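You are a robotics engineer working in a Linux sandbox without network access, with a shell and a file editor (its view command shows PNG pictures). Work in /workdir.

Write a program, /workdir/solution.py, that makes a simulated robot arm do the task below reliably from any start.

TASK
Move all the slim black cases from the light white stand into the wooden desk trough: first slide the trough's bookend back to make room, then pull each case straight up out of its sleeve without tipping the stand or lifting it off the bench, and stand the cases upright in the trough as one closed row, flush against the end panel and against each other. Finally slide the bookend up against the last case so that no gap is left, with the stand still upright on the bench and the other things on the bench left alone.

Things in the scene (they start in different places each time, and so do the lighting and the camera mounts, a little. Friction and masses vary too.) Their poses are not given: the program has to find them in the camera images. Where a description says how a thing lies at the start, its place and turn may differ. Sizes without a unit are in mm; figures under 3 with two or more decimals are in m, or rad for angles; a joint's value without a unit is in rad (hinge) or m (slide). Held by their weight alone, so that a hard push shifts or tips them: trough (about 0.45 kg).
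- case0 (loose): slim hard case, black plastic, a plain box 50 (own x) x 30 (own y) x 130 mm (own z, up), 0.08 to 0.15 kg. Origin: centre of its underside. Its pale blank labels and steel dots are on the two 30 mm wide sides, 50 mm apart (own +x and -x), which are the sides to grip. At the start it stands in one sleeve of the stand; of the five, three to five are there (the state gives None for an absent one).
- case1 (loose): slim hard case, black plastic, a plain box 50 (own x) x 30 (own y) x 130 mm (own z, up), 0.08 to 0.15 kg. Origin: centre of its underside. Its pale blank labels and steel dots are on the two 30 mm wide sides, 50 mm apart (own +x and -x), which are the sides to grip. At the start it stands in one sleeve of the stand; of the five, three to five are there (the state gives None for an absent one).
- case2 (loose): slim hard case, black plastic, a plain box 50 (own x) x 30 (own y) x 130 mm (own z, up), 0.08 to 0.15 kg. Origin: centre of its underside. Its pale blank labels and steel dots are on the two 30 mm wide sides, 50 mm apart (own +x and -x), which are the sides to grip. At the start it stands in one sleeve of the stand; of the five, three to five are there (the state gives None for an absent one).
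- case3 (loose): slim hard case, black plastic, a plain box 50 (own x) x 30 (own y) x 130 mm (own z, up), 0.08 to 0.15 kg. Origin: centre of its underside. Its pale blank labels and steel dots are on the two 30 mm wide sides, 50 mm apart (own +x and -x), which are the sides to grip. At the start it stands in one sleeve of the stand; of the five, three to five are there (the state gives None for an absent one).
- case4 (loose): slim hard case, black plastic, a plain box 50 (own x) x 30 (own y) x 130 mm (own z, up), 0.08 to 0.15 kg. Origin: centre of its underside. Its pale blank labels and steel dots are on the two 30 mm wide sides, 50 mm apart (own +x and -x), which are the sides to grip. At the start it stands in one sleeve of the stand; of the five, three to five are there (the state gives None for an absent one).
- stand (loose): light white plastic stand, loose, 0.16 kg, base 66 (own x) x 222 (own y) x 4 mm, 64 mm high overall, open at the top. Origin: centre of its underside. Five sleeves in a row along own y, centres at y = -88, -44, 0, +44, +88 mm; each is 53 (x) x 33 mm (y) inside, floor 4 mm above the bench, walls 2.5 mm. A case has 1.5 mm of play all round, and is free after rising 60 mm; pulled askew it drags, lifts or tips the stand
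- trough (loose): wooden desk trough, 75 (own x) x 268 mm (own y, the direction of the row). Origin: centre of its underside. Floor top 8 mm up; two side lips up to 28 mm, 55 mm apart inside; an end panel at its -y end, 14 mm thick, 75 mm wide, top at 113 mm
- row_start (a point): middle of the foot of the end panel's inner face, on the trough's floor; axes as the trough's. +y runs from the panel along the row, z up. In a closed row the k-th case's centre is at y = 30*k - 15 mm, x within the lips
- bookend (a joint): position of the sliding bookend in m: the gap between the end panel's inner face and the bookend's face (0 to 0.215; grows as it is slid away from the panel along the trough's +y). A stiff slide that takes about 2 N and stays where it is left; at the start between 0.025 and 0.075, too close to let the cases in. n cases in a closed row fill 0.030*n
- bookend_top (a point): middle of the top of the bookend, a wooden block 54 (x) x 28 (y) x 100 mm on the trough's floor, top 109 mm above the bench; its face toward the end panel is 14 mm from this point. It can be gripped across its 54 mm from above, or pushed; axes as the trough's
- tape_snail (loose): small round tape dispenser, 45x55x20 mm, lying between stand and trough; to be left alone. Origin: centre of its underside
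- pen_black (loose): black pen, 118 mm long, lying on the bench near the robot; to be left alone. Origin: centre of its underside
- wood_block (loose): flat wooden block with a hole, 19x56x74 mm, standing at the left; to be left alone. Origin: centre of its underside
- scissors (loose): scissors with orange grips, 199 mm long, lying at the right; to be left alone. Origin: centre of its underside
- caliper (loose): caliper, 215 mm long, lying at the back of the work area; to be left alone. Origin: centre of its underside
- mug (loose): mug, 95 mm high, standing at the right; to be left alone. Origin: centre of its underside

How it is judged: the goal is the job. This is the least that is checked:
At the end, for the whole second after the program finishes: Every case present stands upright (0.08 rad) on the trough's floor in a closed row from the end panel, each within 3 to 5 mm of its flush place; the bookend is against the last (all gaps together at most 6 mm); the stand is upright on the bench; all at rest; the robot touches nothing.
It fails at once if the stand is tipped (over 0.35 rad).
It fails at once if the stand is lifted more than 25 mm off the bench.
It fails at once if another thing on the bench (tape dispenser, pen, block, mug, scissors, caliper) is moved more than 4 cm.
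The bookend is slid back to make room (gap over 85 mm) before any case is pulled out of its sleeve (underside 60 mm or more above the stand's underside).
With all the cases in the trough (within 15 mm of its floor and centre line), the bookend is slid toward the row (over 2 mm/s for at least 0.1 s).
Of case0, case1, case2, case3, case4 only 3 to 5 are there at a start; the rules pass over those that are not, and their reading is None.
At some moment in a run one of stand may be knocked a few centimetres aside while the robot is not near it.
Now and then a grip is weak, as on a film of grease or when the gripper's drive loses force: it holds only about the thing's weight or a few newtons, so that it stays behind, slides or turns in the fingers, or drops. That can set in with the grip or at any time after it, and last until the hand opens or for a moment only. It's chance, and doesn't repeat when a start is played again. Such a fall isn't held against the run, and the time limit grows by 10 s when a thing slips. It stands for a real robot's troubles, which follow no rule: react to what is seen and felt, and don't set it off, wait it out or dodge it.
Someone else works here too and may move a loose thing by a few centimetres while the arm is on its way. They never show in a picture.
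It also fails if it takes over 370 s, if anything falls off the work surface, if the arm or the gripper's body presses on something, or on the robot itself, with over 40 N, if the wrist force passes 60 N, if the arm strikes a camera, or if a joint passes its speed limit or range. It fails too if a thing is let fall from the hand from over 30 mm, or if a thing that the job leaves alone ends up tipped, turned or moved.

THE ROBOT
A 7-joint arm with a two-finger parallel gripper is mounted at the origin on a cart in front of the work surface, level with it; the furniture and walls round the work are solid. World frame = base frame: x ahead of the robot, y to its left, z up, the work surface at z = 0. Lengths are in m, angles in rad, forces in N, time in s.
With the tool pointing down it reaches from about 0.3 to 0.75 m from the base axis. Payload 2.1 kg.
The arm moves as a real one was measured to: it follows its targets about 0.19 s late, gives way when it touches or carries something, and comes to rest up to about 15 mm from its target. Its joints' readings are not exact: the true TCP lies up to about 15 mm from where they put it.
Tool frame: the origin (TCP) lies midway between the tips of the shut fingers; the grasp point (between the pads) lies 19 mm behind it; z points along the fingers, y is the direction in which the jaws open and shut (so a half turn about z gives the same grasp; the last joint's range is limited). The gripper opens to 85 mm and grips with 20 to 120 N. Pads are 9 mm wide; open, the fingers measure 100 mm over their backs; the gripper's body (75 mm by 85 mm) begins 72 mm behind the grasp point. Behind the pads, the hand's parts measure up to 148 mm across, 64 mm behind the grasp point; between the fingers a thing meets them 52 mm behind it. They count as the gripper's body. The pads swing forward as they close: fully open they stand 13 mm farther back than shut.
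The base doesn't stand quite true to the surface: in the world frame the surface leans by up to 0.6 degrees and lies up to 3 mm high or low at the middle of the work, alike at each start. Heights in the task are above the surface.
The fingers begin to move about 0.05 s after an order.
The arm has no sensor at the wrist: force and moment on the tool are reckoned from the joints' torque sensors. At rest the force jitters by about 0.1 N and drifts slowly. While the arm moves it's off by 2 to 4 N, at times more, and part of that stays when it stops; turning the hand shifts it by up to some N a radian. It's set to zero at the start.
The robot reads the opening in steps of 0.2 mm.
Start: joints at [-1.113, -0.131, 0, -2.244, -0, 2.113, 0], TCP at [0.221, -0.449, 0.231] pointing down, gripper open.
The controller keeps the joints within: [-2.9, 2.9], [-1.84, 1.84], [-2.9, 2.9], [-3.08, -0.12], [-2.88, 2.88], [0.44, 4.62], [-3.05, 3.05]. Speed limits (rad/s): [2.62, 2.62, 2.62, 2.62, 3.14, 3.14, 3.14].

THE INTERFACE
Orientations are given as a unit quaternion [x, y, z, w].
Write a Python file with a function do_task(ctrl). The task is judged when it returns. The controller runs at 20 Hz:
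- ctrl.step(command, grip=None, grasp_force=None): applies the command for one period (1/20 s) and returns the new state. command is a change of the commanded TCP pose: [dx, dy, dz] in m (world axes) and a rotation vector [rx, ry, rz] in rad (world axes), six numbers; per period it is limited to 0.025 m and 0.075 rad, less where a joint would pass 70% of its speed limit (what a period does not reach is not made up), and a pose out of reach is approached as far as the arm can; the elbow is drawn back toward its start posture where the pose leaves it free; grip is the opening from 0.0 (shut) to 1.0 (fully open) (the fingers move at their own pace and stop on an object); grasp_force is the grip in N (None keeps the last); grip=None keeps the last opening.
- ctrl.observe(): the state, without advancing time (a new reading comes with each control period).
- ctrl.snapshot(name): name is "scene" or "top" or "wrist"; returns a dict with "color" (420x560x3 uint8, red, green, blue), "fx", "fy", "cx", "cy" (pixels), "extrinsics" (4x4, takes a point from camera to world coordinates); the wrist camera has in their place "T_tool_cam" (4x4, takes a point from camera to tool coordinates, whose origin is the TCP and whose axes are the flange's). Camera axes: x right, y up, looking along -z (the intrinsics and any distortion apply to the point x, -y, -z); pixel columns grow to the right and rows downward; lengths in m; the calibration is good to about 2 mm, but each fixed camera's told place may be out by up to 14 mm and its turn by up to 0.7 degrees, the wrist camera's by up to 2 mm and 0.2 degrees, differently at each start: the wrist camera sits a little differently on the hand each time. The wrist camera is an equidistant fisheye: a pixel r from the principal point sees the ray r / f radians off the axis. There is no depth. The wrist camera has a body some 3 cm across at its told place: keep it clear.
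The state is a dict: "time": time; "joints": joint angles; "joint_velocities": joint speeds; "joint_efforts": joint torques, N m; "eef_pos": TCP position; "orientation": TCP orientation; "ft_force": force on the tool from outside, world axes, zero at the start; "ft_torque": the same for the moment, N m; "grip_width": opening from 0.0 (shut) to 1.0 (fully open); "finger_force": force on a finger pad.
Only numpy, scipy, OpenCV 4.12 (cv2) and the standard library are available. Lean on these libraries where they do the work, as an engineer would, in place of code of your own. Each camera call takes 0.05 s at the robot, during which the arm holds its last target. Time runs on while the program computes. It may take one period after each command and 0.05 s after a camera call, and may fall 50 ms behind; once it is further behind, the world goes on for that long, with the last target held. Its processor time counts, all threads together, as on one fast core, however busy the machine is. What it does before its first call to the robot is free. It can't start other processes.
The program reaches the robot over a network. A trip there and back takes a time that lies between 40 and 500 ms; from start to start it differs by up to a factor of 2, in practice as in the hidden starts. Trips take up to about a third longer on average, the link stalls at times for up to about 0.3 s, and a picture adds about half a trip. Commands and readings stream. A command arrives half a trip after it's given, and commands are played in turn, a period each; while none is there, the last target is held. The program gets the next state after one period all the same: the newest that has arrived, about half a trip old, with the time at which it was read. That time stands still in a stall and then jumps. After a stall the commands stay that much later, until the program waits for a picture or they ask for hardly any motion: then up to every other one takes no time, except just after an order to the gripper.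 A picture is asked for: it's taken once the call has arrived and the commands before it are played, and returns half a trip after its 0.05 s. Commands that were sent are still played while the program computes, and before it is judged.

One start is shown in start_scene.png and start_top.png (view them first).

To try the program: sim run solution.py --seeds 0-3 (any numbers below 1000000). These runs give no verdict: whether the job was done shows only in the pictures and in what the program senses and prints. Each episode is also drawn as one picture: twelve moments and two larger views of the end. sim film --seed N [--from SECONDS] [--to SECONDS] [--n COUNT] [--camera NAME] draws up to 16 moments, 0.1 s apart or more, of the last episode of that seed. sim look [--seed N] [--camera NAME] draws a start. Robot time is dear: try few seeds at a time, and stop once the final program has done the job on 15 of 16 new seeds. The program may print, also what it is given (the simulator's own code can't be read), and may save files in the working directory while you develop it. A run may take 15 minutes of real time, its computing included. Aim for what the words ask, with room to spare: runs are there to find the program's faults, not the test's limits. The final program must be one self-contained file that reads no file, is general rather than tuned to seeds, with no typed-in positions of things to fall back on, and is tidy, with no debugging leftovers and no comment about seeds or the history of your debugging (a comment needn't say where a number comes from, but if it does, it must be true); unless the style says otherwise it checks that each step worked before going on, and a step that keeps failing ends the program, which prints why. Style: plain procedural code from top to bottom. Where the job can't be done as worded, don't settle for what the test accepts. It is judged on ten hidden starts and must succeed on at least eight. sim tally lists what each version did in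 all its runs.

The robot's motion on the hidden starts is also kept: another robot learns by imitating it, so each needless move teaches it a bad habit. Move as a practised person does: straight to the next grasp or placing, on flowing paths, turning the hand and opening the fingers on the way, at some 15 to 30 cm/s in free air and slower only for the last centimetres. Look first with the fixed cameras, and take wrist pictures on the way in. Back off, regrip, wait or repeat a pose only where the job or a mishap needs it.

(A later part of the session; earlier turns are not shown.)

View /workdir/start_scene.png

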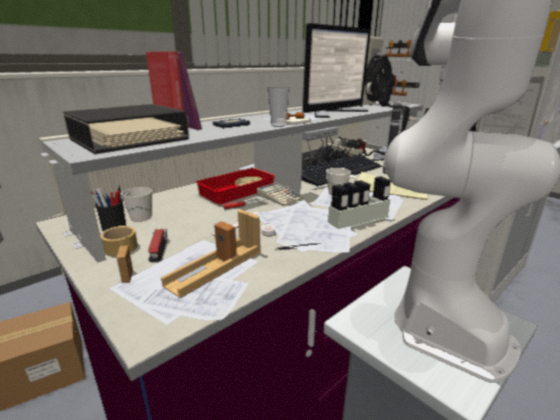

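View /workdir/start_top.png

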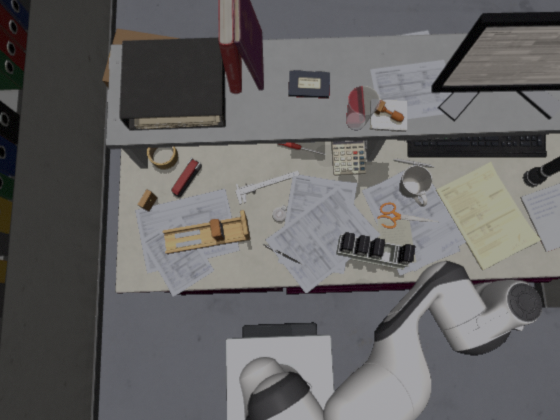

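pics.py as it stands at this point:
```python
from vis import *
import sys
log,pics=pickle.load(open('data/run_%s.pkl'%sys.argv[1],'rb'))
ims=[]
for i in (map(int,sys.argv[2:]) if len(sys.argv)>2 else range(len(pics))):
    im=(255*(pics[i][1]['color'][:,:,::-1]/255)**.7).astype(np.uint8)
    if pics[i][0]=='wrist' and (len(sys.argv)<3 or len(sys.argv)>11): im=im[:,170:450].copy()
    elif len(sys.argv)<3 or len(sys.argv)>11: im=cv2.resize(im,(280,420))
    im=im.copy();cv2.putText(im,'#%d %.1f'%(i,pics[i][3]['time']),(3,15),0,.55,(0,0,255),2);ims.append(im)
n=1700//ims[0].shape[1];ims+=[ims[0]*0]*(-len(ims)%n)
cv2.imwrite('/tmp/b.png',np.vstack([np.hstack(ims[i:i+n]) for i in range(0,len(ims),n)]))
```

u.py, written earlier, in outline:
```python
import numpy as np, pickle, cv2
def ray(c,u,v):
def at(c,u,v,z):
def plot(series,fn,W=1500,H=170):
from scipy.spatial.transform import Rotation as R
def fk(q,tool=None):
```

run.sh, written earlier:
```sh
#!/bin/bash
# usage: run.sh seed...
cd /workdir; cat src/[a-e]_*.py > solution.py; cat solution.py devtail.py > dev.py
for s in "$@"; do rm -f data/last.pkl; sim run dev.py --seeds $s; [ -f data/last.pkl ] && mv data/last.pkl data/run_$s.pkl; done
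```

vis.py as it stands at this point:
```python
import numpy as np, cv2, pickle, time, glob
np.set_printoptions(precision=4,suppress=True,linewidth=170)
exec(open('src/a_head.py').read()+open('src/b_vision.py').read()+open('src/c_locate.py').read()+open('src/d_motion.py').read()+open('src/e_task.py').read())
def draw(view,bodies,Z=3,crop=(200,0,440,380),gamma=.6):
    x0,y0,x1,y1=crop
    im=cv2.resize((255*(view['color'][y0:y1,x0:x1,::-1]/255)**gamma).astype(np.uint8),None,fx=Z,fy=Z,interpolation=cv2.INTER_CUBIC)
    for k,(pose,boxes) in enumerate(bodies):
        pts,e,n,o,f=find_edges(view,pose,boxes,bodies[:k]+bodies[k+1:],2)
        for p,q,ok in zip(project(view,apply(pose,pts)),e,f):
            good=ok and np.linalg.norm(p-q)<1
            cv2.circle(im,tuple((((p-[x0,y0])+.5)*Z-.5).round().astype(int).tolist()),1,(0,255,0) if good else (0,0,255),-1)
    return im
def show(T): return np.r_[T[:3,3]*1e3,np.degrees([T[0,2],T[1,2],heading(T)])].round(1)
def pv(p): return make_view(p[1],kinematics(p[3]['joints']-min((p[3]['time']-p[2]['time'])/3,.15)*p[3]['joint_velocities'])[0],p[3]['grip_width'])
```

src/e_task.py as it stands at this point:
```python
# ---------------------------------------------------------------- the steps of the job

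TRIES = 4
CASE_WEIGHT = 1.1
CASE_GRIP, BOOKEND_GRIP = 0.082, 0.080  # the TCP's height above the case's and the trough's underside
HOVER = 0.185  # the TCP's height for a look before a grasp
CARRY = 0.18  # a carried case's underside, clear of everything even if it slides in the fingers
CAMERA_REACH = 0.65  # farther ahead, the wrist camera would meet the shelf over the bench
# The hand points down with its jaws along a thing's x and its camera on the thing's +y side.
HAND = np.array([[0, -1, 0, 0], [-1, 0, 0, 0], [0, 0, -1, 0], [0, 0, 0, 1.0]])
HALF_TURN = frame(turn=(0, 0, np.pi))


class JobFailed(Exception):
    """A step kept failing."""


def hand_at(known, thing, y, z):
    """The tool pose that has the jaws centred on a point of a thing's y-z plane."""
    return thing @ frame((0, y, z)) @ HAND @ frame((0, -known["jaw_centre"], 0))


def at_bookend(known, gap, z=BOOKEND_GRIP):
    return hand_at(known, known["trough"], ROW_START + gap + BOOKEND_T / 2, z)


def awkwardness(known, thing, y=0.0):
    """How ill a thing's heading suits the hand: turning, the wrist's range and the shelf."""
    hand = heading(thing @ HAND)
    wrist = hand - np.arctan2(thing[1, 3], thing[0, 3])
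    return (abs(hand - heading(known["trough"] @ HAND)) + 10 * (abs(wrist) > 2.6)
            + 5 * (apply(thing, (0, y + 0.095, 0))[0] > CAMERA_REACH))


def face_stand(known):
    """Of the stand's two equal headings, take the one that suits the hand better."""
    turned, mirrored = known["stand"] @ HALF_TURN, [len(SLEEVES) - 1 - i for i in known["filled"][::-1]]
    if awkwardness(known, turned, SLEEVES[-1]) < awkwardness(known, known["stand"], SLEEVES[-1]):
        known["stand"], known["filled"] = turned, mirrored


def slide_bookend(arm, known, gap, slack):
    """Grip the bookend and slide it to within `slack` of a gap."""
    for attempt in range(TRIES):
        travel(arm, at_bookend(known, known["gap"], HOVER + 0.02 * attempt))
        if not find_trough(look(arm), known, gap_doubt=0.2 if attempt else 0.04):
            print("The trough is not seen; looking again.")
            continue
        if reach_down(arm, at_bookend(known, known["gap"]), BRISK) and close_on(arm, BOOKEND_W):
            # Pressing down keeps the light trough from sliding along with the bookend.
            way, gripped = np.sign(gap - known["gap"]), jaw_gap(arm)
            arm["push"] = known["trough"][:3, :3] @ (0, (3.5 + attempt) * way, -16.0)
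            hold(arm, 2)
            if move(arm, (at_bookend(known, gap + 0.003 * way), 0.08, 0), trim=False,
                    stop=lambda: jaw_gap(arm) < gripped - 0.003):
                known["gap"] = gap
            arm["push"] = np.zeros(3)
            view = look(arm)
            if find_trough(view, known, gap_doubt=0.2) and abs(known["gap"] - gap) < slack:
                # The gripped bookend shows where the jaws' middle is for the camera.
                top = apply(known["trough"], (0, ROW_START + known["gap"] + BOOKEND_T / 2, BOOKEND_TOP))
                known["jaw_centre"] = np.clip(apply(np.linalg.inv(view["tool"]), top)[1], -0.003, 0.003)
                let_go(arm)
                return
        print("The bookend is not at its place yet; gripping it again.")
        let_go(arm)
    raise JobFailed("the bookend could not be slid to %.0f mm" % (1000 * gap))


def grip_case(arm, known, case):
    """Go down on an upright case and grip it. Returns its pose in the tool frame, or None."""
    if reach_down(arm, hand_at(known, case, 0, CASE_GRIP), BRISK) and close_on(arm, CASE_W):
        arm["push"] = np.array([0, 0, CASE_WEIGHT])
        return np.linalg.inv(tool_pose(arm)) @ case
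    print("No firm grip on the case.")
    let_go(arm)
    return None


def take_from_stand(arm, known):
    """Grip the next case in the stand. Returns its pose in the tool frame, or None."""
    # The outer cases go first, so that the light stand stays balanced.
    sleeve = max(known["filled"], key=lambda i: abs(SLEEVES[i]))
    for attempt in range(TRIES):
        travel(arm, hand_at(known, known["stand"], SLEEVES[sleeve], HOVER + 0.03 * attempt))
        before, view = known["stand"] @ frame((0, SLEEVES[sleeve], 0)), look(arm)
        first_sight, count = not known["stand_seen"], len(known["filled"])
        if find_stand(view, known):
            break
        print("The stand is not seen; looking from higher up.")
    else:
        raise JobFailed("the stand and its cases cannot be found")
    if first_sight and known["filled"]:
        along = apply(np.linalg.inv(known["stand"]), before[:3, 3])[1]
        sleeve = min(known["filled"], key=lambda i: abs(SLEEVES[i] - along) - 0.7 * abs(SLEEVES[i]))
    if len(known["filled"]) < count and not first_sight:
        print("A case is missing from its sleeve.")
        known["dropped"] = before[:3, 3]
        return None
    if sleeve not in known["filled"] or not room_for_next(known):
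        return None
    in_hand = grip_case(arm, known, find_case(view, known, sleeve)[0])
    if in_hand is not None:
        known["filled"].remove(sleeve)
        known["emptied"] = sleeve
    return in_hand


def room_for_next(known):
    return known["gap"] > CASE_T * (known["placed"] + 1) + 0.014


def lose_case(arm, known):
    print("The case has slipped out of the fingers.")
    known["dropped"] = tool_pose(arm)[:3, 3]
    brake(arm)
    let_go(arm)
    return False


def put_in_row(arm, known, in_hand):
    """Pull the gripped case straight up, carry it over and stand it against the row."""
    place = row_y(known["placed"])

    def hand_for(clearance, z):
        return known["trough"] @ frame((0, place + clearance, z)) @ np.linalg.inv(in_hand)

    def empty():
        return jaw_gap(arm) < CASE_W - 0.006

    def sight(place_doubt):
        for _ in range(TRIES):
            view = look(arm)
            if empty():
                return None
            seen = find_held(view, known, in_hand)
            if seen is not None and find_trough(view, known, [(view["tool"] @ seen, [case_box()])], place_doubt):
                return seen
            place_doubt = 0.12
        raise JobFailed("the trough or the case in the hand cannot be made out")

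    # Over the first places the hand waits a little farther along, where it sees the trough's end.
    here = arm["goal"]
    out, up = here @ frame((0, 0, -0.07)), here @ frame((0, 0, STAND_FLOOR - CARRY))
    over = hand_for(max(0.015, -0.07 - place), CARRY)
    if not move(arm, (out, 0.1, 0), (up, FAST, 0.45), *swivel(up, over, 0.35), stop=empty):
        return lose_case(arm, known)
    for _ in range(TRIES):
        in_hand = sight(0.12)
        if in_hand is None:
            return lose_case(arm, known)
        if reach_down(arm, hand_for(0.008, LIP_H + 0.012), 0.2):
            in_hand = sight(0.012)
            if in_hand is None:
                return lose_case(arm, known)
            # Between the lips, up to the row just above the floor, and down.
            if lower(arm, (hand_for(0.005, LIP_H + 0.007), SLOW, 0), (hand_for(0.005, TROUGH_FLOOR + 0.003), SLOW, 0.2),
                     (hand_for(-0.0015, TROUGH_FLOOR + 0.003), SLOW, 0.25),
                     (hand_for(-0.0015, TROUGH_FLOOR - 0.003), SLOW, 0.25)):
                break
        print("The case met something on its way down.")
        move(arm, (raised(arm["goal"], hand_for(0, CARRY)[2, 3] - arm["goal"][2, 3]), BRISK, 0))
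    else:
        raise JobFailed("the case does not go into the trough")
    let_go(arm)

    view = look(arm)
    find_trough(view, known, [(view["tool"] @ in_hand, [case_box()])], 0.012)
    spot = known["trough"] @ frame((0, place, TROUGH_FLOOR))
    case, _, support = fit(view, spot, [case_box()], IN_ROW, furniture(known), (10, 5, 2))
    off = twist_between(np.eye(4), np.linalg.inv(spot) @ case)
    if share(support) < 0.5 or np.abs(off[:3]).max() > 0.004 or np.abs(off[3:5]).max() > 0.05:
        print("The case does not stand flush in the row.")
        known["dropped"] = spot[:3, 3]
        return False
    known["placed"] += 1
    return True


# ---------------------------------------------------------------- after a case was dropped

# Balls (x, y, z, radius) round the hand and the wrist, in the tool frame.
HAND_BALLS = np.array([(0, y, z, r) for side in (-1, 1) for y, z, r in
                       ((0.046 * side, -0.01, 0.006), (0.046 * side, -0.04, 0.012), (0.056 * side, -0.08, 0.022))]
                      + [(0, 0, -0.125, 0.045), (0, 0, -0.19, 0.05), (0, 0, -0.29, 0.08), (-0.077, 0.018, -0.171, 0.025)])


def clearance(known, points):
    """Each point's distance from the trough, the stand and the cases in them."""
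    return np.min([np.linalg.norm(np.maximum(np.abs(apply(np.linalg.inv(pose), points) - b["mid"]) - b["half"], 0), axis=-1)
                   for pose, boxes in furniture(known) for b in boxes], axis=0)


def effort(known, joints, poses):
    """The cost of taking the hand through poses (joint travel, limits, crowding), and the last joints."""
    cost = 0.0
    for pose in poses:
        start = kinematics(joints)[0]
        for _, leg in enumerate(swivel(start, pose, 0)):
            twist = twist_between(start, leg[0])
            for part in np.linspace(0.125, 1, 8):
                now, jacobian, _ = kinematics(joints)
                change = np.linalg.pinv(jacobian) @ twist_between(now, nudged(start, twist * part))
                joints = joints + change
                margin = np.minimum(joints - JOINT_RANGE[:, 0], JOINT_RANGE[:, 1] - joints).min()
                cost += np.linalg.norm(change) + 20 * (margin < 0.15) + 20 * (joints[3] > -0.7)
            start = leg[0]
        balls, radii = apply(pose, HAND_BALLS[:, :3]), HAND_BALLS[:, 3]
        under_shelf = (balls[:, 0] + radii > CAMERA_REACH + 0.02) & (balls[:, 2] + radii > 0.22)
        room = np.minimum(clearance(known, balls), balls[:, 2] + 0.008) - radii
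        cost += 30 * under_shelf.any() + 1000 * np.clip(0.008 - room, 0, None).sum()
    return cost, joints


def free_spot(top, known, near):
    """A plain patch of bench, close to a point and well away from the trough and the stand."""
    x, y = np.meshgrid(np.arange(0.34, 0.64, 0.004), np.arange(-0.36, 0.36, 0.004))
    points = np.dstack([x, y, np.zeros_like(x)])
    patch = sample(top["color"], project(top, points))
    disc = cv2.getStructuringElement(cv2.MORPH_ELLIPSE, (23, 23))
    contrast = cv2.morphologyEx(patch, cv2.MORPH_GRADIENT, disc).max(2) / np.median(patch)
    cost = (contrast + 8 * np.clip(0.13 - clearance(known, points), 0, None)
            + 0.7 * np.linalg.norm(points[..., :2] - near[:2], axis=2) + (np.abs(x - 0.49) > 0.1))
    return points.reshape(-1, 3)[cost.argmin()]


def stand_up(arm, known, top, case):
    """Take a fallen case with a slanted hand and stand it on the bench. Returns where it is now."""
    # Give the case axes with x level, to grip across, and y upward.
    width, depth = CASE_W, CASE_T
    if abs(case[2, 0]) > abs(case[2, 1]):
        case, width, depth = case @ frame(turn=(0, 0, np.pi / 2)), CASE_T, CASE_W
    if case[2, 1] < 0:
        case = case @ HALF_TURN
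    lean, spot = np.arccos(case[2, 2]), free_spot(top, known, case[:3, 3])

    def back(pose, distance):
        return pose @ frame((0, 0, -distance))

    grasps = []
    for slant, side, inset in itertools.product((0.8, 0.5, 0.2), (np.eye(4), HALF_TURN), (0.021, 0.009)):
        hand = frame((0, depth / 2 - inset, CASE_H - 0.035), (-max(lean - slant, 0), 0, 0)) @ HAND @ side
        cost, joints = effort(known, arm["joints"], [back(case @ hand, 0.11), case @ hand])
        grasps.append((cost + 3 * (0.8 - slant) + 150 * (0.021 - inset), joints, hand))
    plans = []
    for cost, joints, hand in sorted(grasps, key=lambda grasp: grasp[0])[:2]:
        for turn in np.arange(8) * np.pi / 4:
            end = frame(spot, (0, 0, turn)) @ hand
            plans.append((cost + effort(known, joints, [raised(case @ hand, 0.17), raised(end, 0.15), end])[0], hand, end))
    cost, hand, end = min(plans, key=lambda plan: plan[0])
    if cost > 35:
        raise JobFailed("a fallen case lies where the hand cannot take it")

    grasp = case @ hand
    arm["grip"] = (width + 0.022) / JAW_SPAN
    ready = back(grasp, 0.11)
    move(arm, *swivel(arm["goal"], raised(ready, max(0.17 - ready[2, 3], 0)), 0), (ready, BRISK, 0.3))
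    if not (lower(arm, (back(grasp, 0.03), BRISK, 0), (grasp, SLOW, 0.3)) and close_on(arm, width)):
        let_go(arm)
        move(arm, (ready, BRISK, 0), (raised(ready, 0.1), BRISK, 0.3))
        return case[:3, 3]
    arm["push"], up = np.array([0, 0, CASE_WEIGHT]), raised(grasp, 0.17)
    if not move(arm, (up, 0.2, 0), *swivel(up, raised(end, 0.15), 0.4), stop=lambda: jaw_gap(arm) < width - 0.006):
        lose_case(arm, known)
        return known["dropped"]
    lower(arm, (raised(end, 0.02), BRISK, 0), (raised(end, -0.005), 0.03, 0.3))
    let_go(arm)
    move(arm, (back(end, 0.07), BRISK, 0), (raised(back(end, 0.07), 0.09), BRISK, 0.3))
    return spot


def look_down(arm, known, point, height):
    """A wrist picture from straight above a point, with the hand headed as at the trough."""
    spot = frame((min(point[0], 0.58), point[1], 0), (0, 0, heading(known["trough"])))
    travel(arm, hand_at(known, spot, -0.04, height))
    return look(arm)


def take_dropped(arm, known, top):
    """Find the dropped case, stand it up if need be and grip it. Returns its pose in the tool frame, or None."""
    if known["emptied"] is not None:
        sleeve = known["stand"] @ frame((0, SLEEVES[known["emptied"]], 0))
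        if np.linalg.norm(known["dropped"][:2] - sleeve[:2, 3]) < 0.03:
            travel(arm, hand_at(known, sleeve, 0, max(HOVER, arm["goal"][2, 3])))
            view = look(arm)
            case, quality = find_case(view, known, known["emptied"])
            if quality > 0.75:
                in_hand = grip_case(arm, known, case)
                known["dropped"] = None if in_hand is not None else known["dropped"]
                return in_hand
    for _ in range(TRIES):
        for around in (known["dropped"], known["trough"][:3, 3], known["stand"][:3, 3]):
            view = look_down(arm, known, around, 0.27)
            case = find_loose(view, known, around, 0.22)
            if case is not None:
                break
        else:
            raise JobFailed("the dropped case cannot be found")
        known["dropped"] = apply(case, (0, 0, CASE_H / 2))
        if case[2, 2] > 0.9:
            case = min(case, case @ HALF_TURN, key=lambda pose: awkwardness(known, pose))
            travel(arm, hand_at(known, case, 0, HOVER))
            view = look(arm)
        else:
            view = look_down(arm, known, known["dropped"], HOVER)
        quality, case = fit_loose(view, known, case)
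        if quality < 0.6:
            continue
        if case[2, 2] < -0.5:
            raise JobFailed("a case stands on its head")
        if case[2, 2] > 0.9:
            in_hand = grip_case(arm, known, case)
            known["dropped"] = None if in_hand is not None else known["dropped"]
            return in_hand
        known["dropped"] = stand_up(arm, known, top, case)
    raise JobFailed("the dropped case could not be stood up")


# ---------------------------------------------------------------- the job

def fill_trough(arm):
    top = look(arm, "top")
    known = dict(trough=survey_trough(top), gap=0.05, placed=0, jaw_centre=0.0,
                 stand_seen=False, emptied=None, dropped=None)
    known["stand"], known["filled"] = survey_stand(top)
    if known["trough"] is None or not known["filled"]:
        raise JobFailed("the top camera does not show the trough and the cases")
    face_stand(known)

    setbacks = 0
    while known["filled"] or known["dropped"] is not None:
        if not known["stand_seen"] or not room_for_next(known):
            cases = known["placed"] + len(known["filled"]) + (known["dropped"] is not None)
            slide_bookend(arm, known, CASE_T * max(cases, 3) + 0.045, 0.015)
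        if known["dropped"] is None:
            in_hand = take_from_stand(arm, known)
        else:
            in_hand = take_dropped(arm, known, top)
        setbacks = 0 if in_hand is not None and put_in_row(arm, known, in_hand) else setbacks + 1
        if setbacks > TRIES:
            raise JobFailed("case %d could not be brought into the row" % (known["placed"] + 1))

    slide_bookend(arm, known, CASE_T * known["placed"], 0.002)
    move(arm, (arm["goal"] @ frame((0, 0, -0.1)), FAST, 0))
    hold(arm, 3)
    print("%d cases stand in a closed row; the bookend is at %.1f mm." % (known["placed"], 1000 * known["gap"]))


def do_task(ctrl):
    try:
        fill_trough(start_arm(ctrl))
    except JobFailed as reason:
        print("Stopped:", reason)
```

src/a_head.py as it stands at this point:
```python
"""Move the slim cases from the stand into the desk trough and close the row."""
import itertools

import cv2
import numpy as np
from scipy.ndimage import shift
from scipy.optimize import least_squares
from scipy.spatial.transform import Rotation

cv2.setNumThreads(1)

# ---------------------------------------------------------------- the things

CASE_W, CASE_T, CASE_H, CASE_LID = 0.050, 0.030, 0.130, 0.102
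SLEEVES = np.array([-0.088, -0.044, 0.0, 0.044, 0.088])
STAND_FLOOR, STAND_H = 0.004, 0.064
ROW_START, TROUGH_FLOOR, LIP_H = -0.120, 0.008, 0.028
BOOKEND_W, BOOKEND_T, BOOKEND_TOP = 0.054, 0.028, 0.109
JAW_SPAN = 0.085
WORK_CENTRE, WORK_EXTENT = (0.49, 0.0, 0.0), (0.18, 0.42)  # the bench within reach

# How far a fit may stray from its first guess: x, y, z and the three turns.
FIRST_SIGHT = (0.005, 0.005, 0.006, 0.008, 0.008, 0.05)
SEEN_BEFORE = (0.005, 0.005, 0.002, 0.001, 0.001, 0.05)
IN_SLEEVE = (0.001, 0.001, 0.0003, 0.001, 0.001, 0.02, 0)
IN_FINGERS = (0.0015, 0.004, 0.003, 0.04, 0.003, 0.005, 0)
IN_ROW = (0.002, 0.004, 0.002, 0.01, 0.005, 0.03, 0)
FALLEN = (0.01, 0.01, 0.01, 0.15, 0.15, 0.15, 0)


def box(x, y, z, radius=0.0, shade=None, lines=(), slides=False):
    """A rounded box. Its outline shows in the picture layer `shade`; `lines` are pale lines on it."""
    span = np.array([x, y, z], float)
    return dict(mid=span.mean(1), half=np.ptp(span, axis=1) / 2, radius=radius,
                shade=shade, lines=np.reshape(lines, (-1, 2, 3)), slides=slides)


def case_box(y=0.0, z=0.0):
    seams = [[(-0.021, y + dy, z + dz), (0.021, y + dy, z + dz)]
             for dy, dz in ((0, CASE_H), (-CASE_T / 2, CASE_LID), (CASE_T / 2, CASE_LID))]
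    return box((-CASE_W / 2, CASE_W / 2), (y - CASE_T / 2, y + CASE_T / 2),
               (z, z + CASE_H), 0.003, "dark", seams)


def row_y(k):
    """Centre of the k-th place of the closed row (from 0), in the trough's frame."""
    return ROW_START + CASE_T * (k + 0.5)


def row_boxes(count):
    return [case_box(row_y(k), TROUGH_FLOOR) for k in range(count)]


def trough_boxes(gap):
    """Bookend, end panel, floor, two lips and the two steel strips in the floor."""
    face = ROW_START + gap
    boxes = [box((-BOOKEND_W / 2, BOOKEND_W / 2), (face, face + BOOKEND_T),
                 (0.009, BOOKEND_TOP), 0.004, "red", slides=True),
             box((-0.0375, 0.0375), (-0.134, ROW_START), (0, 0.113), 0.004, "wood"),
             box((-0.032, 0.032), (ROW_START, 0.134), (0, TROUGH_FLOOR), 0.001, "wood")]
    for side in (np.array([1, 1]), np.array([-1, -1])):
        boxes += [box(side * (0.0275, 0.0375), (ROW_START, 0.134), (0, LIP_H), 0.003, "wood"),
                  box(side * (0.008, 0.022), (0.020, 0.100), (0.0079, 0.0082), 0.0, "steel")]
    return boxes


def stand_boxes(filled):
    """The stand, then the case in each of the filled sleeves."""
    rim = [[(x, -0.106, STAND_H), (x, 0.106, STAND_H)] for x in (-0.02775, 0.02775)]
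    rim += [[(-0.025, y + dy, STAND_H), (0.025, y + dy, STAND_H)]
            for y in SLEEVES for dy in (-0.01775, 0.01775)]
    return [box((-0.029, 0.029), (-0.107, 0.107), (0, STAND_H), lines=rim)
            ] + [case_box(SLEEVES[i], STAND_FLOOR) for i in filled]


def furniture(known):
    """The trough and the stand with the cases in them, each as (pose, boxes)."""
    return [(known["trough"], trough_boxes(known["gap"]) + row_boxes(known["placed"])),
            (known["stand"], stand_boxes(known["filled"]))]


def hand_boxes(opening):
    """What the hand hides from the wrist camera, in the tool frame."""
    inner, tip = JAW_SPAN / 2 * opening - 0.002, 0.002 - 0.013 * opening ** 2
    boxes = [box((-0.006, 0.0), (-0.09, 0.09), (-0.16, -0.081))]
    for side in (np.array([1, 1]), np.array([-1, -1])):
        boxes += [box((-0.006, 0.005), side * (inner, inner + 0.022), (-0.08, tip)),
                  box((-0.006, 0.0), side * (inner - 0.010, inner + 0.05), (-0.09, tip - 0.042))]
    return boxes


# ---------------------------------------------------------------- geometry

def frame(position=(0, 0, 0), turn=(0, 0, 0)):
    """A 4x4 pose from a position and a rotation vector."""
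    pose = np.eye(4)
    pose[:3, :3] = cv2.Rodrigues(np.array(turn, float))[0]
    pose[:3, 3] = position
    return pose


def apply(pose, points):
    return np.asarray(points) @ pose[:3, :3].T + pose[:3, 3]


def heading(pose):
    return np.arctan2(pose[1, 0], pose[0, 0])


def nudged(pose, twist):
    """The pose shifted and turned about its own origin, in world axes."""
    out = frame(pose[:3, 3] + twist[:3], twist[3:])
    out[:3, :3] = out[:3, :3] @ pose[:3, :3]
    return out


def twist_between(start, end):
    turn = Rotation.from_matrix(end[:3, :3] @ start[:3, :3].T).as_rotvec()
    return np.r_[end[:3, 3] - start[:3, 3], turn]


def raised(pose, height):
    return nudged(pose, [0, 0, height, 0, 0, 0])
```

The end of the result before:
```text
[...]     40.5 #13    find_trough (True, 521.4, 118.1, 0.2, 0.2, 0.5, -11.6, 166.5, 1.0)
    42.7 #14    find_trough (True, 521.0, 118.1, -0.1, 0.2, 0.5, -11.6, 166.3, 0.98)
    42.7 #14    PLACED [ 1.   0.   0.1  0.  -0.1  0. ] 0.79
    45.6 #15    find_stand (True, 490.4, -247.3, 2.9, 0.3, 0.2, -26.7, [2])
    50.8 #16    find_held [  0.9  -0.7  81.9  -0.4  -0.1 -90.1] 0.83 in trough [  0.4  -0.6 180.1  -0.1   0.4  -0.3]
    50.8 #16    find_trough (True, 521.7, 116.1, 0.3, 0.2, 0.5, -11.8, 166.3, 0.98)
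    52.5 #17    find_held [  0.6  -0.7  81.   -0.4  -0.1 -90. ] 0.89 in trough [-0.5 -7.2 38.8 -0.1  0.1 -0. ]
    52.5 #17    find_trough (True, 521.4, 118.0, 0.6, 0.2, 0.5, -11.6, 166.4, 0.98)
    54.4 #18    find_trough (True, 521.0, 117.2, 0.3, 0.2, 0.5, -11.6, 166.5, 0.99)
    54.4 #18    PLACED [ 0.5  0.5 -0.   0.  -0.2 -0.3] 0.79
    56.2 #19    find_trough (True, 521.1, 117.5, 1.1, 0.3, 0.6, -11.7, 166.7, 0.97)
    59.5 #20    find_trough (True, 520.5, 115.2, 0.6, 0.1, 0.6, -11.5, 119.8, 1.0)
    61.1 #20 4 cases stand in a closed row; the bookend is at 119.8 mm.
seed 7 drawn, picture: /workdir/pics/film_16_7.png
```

```bash
cd /workdir; cat > t10.py <<'E'
from vis import *
ims=[]
for s,i in ((3,4),(3,12),(7,4),(7,16)):
    log,pics=pickle.load(open('data/run_%d.pkl'%s,'rb'));v=pv(pics[i]);P0=v['tool']@frame([.001,-.001,.082])@HAND
    out=[]
    for lid in (.098,.099,.100,.101,.102,.103,.104,.105,.106):
        CASE_LID=lid;import vis;vis.CASE_LID=lid
        P,_,sup=fit(v,P0,[case_box()],IN_FINGERS,(),(8,4,2));out.append(round(float(share(sup)),2))
    print(out);vis.CASE_LID=.102;P,_,sup=fit(v,P0,[case_box()],IN_FINGERS,(),(8,4,2));ims.append(draw(v,[(P,[case_box()])],Z=3,crop=(260,190,400,350)))
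cv2.imwrite('/tmp/b.png',np.hstack(ims))
E
python3 t10.py
```

View /tmp/b.png

View /workdir/pics/film_16_7.png

```text
[1.0, 1.0, 1.0, 1.0, 0.78, 0.78, 0.79, 0.8, 0.84]
[1.0, 1.0, 1.0, 1.0, 0.78, 0.78, 0.79, 0.84, 0.85]
[0.93, 0.93, 0.93, 0.94, 0.71, 0.7, 0.72, 0.73, 0.49]
[1.0, 1.0, 1.0, 1.0, 0.78, 0.78, 0.81, 0.86, 0.88]
```

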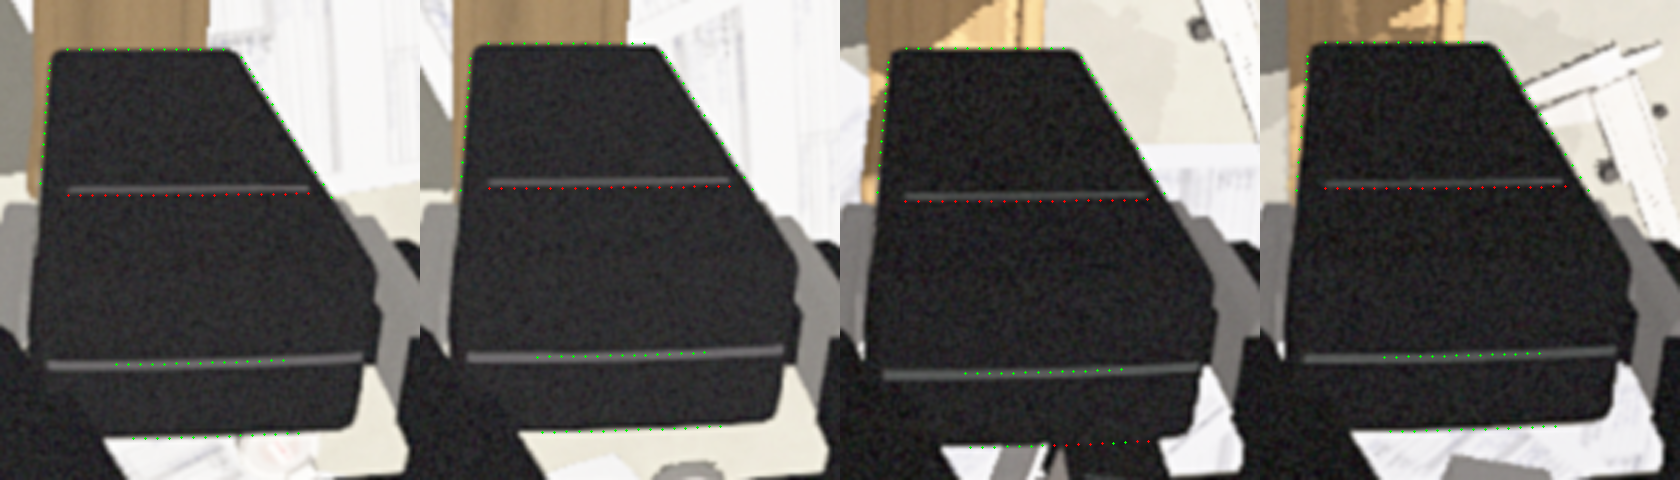

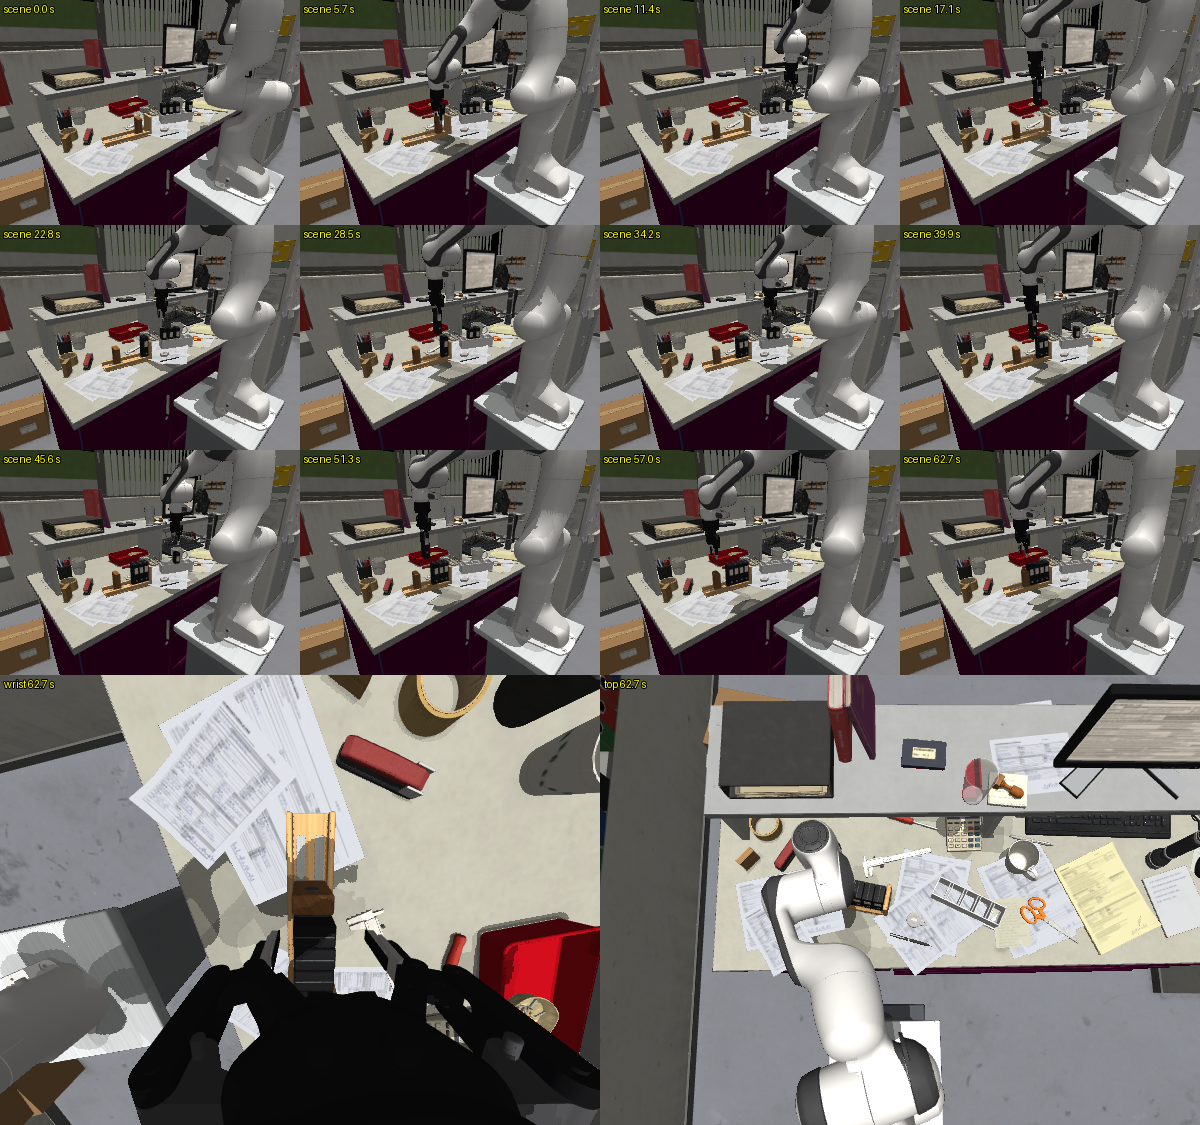

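```bash
cd /workdir; sed -i 's/0.130, 0.102/0.130, 0.100/' src/a_head.py; python3 - <<'E'
s=open('src/e_task.py').read()
a=s.index('    def sight(place_doubt)');b=s.index('    # Over the first places')
s=s[:a]+s[b:]
a=s.index('    for _ in range(TRIES):\n        in_hand = sight');b=s.index('    let_go(arm)\n\n    view = look(arm)')
s=s[:a]+'''    for _ in range(TRIES):
        view = look(arm)
        if empty():
            return lose_case(arm, known)
        seen = find_held(view, known, in_hand)
        if seen is None or not find_trough(view, known, [(view["tool"] @ seen, [case_box()])]):
            print("The trough or the held case is not seen; looking again.")
            move(arm, (raised(arm["goal"], 0.02), BRISK, 0))
            continue
        in_hand = seen
        # Down beside the row, slowly between the lips, up to the row just above the floor, and down.
        height = apply(np.linalg.inv(known["trough"]) @ arm["goal"] @ in_hand, (0, 0, 0))[2]
        if lower(arm, (hand_for(0.009, height), BRISK, 0), (hand_for(0.006, LIP_H + 0.012), 0.2, 0.4),
                 (hand_for(0.004, TROUGH_FLOOR + 0.003), SLOW, 0.35),
                 (hand_for(-0.001, TROUGH_FLOOR + 0.003), SLOW, 0.25),
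                 (hand_for(-0.001, TROUGH_FLOOR - 0.003), SLOW, 0.25)):
            break
        print("The case met something on its way down.")
        move(arm, (raised(arm["goal"], over[2, 3] - arm["goal"][2, 3]), BRISK, 0))
    else:
        raise JobFailed("the case cannot be brought down into the trough")
    if empty():
        return lose_case(arm, known)
'''+s[b:]
s=s.replace("for _, leg in enumerate(swivel(start, pose, 0)):","for leg in swivel(start, pose, 0):")
open('src/e_task.py','w').write(s)
E
echo "[(1,8,3),(3,48,3)]" > drop.txt; ./run.sh 8 | grep -v "^1 run"; python3 pics.py 8
```

View /tmp/b.png

```text
seed 8: ran (44.78 s, 1.47 s of it while the program computed)
  peaks (forces smoothed over 0.04 s; joint_speed as a share of its limit): {'wrist_N': 17.82, 'joint_speed': 0.34}; upsets: ['trough was moved 16 mm at 3.4 s', 'stand knocked at 27.4 s']
  printed:
    2.2 #1    find_trough (True, 441.5, -236.5, 1.5, 0.1, 0.3, 13.3, 41.4, 0.99)
    4.4 #1 The bookend is not at its place yet; gripping it again.
    5.5 #2    find_trough (True, 451.2, -223.2, 1.0, 0.1, 0.4, 13.4, 36.9, 0.98)
    9.8 #3    find_trough (True, 451.8, -223.2, 1.9, -0.1, 0.3, 13.7, 140.4, 0.97)
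    12.6 #4    find_stand (True, 519.1, 93.5, 0.4, 0.0, -0.0, 61.4, [0, 1, 2])
    17.9 #5    find_held [ -3.5  -0.4 121.    0.5  -0.2 -89.7] 1.00 in trough [ -0.5 -67.1 141.2   0.   -0.4  -0.3]
    17.9 #5    find_trough (True, 451.7, -222.7, 1.9, -0.1, 0.3, 13.8, 140.4, 1.0)
    20.5 #6    find_trough (True, 451.9, -222.9, 1.4, -0.0, 0.3, 13.7, 140.3, 0.97)
    20.5 #6    PLACED [-0.9  0.4 -0.4 -0.  -0.  -0.8] 0.93
    23.7 #7    find_stand (True, 519.3, 93.3, 0.5, 0.0, -0.0, 61.4, [1, 2])
    28.8 #8    find_held [ -2.9  -0.5  81.7   1.3  -0.2 -90. ] 0.99 in trough [  0.1 -57.3 181.3  -0.1  -1.3   0.1]
    28.8 #8    find_trough (True, 452.3, -222.3, 2.2, -0.0, 0.3, 13.9, 140.3, 0.96)
    31.6 #9    find_trough (True, 451.6, -222.4, 1.3, -0.0, 0.3, 13.7, 140.1, 0.99)
    31.6 #9    PLACED [ 0.5 -0.1  0.3 -0.  -0.1 -0. ] 0.98
    34.6 #10    find_stand (True, 523.1, 100.9, 0.5, 0.0, -0.0, 61.5, [2])
    39.5 #10 The case has slipped out of the fingers.
    40.6 #11    find_loose [ 0.545  -0.2416  0.013 ] [-0.0029  1.     -0.009 ]
    42.4 #12 Stopped: a fallen case lies where the hand cannot take it
seed 8 drawn, picture: /workdir/pics/film_17_8.png
```

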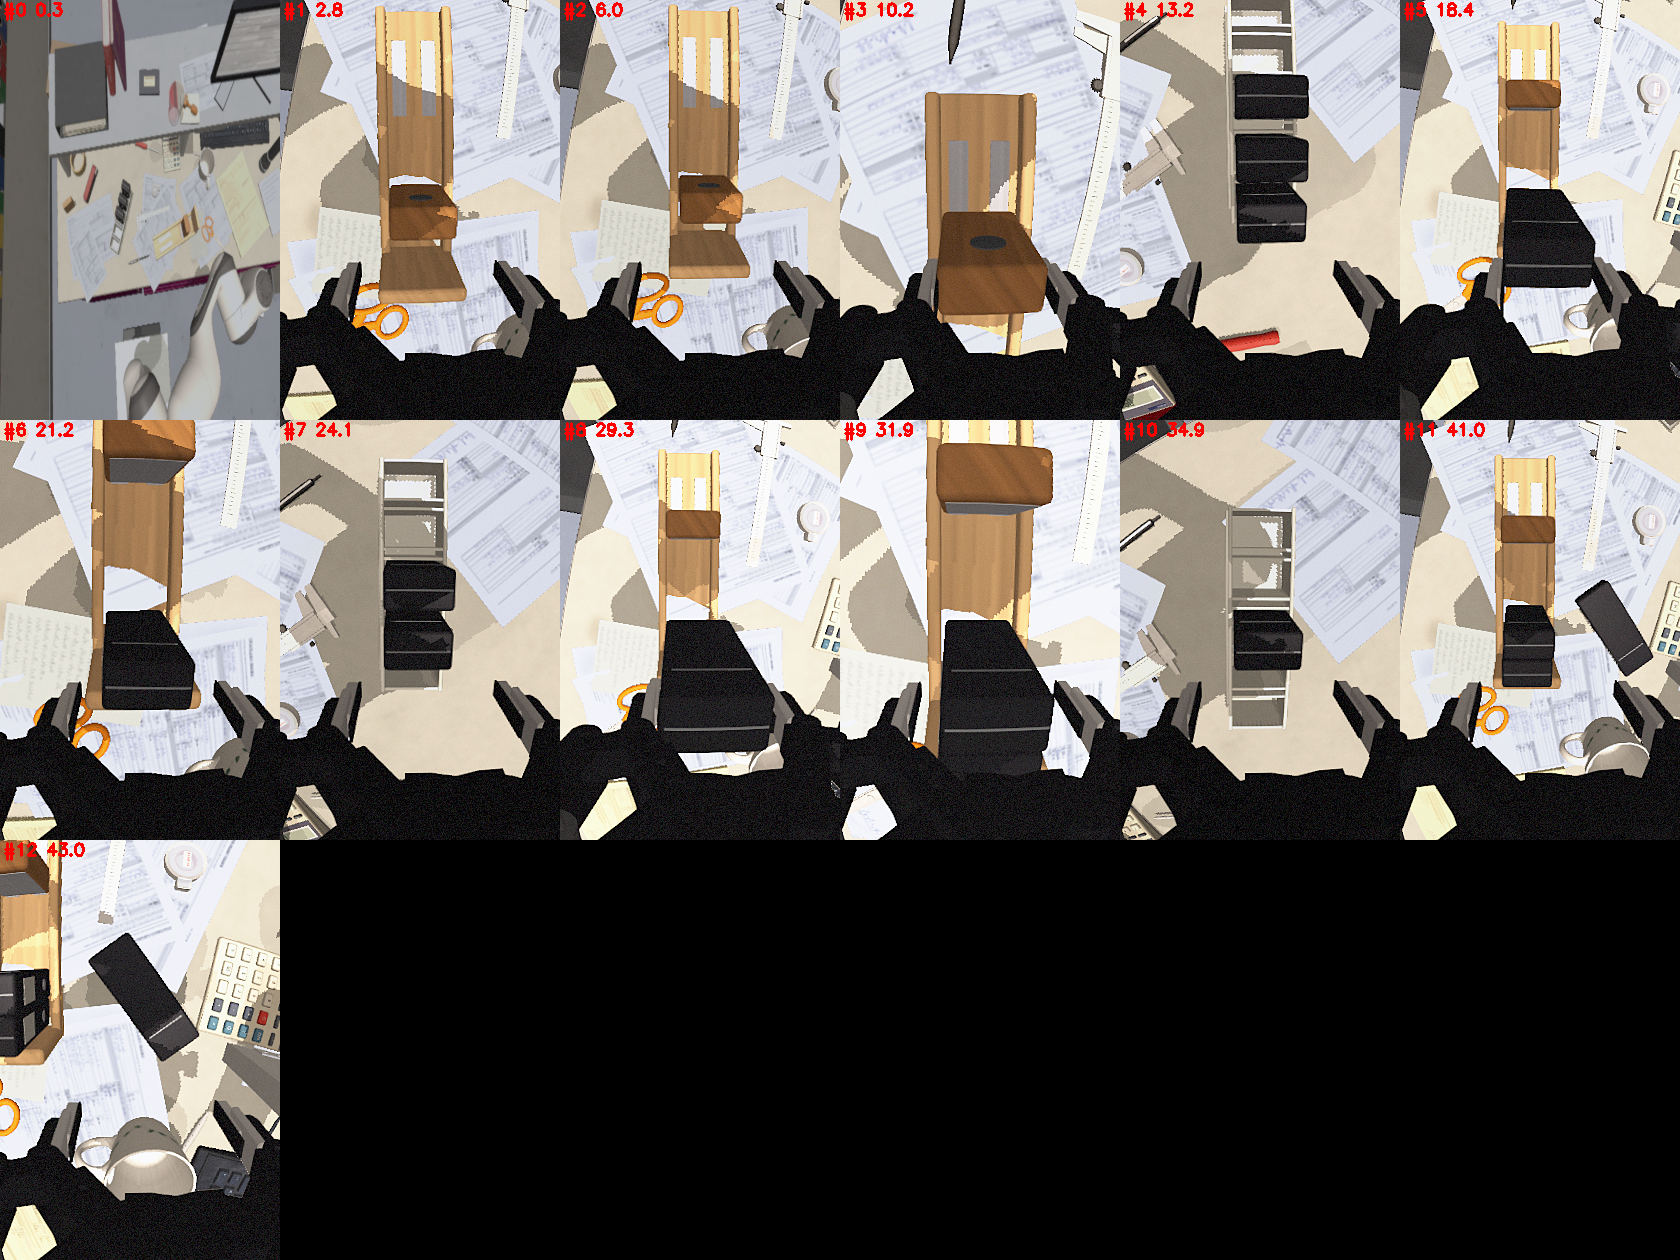

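```bash
cd /workdir; cp data/run_8.pkl data/d_8.pkl; cat > t11.py <<'E'
from vis import *
import u
log,pics=pickle.load(open('data/d_8.pkl','rb'));top=pv(pics[0])
k=dict(trough=frame([.4516,-.2224,.001],[0,0,.239]),gap=.14,placed=2,stand=frame([.523,.1,0],[0,0,1.07]),filled=[],jaw_centre=0)
v=pv(pics[11]);c=find_loose(v,k,np.array([.45,-.25,0]),.22);q,c=fit_loose(pv(pics[12]),k,c);print(q,c)
# shelf edge in wrist pictures and top
x,y=np.meshgrid(np.arange(.3,.8,.004),np.arange(-.45,.45,.004));P=np.dstack([x,y,0*x]);patch=sample(top['color'],project(top,P))
con=cv2.morphologyEx(patch,cv2.MORPH_GRADIENT,cv2.getStructuringElement(2,(11,11))).max(2)/np.median(patch)
im=np.hstack([patch[:,:,::-1],np.dstack([np.clip(con*300,0,255)]*3)]).astype(np.uint8);cv2.imwrite('/tmp/b.png',cv2.resize(im,None,fx=4,fy=4))
joints=pics[12][3]['joints']
if c[2,1]<0:c=c@HALF_TURN
for slant,side in itertools.product((.8,.5,.2,0),(np.eye(4),HALF_TURN)):
    hand=frame((0,.015-.021,.095),(-(np.pi/2-slant),0,0))@HAND@side;g=c@hand;print(slant,effort(k,joints,[g@frame((0,0,-.11)),g]),apply(g,HAND_BALLS[-3:,:3]).round(2).tolist())
# shelf front edge: first strong edge going back along x, at shelf height
for s in range(9):
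    t=pv(pickle.load(open('data/run_%d.pkl'%s,'rb'))[1][0]);xs=np.arange(.62,.76,.002);ys=np.arange(0,.15,.01)
    p=sample(t['line'],project(t,np.dstack([*np.meshgrid(xs,ys),np.full((len(ys),len(xs)),.265)]))).mean(0);print(s,xs[p.argmin()].round(3),end='; ')
E
python3 t11.py
```

View /tmp/b.png

```text
1.0 [[ 0.6434 -0.0009  0.7655  0.5446]
 [ 0.7655  0.012  -0.6433 -0.2387]
 [-0.0086  0.9999  0.0085  0.0146]
 [ 0.      0.      0.      1.    ]]
0.8 (np.float64(550.5933214165282), array([-0.6451,  7.6738,  0.3507, 12.0068, -0.202 , -5.15  ,  0.3647])) [[0.72, -0.39, 0.14], [0.78, -0.43, 0.21], [0.66, -0.36, 0.18]]
0.8 (np.float64(960.6498503383972), array([-19.8243,  -2.767 ,   1.64  ,  12.4918,  14.6894,   1.584 , -17.5709])) [[0.72, -0.39, 0.14], [0.78, -0.43, 0.21], [0.76, -0.4, 0.07]]
0.5 (np.float64(886.858203651248), array([  9.2667,  -0.9154,  -6.2672,  16.143 ,   8.6676, -15.8862,   1.1264])) [[0.69, -0.36, 0.18], [0.72, -0.39, 0.27], [0.62, -0.32, 0.2]]
0.5 (np.float64(544.2097383531171), array([-0.3483,  2.0561, -2.8923,  5.4036, -3.2631,  0.726 , -2.9197])) [[0.69, -0.36, 0.18], [0.72, -0.39, 0.27], [0.74, -0.38, 0.12]]
0.2 (np.float64(61.26108363357017), array([-0.4809,  0.8622,  0.0156, -1.3186,  0.013 ,  2.0124,  0.2028])) [[0.65, -0.32, 0.2], [0.66, -0.33, 0.29], [0.57, -0.28, 0.19]]
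0.2 (np.float64(64.142383874178), array([-0.7761,  0.9191,  0.4369, -1.3093, -0.349 ,  1.9787, -2.7607])) [[0.65, -0.32, 0.2], [0.66, -0.33, 0.29], [0.71, -0.35, 0.16]]
0 (np.float64(60.84657136419038), array([-0.4527,  0.6941, -0.0014, -1.6568, -0.0272,  2.3771,  0.2423])) [[0.62, -0.3, 0.2], [0.62, -0.3, 0.3], [0.55, -0.26, 0.18]]
0 (np.float64(63.88778586792393), array([-0.7953,  0.7443,  0.3985, -1.6439, -0.3989,  2.3342, -2.684 ])) [[0.62, -0.3, 0.2], [0.62, -0.3, 0.3], [0.69, -0.33, 0.18]]
0 0.686; 1 0.666; 2 0.692; 3 0.68; 4 0.664; 5 0.674; 6 0.676; 7 0.68; 8 0.68;
```

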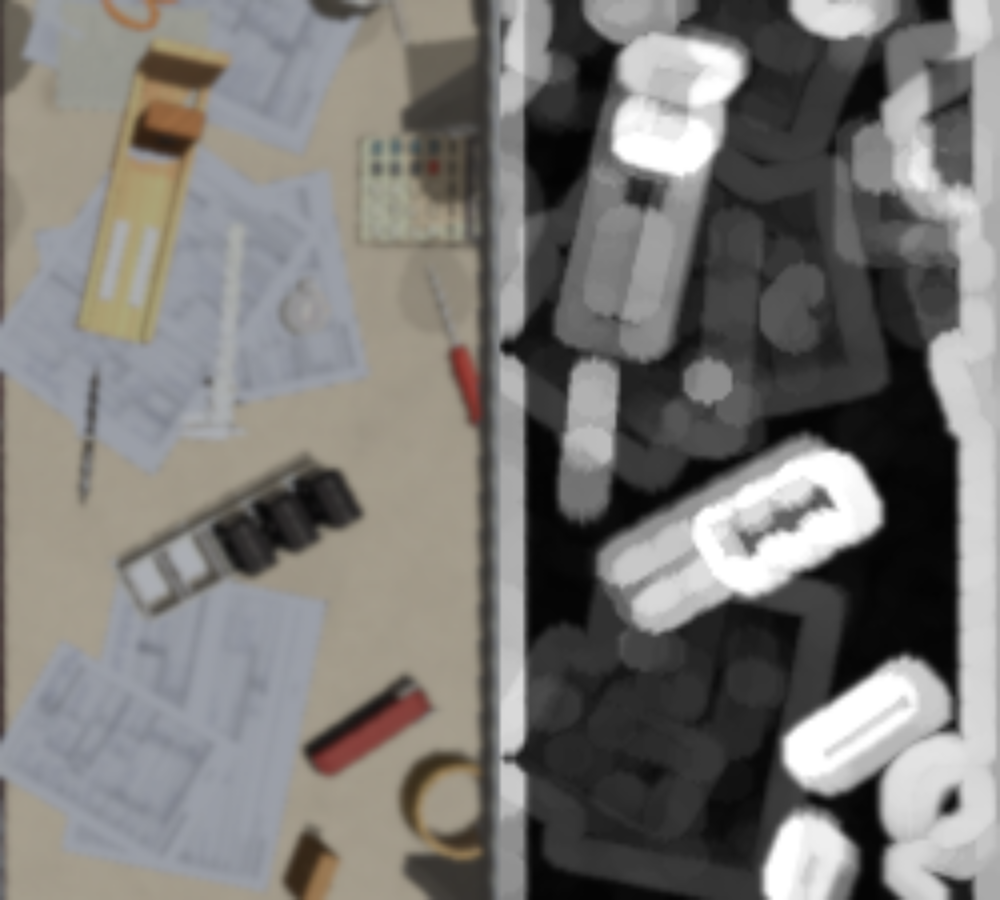

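```bash
cd /workdir; cat > t12.py <<'E'
from vis import *
log,pics=pickle.load(open('data/d_8.pkl','rb'))
k=dict(trough=frame([.4516,-.2224,.001],[0,0,.239]),gap=.14,placed=2);v=pv(pics[12]);print(find_trough(v,k))
a,b=np.meshgrid(np.arange(-.13,-.05,.0002),np.arange(.15,0,-.0002));im=(255*(sample(v['color'],project(v,apply(k['trough'],np.dstack([a*0+.025,a,b+.008]))))[:,:,::-1]/255)**.6).astype(np.uint8).copy()
im[::50,::4]=(255,0,0);im[::4,::50]=(255,0,0);cv2.imwrite('/tmp/b.png',im)
E
python3 t12.py
```

View /tmp/b.png

```text
True
```

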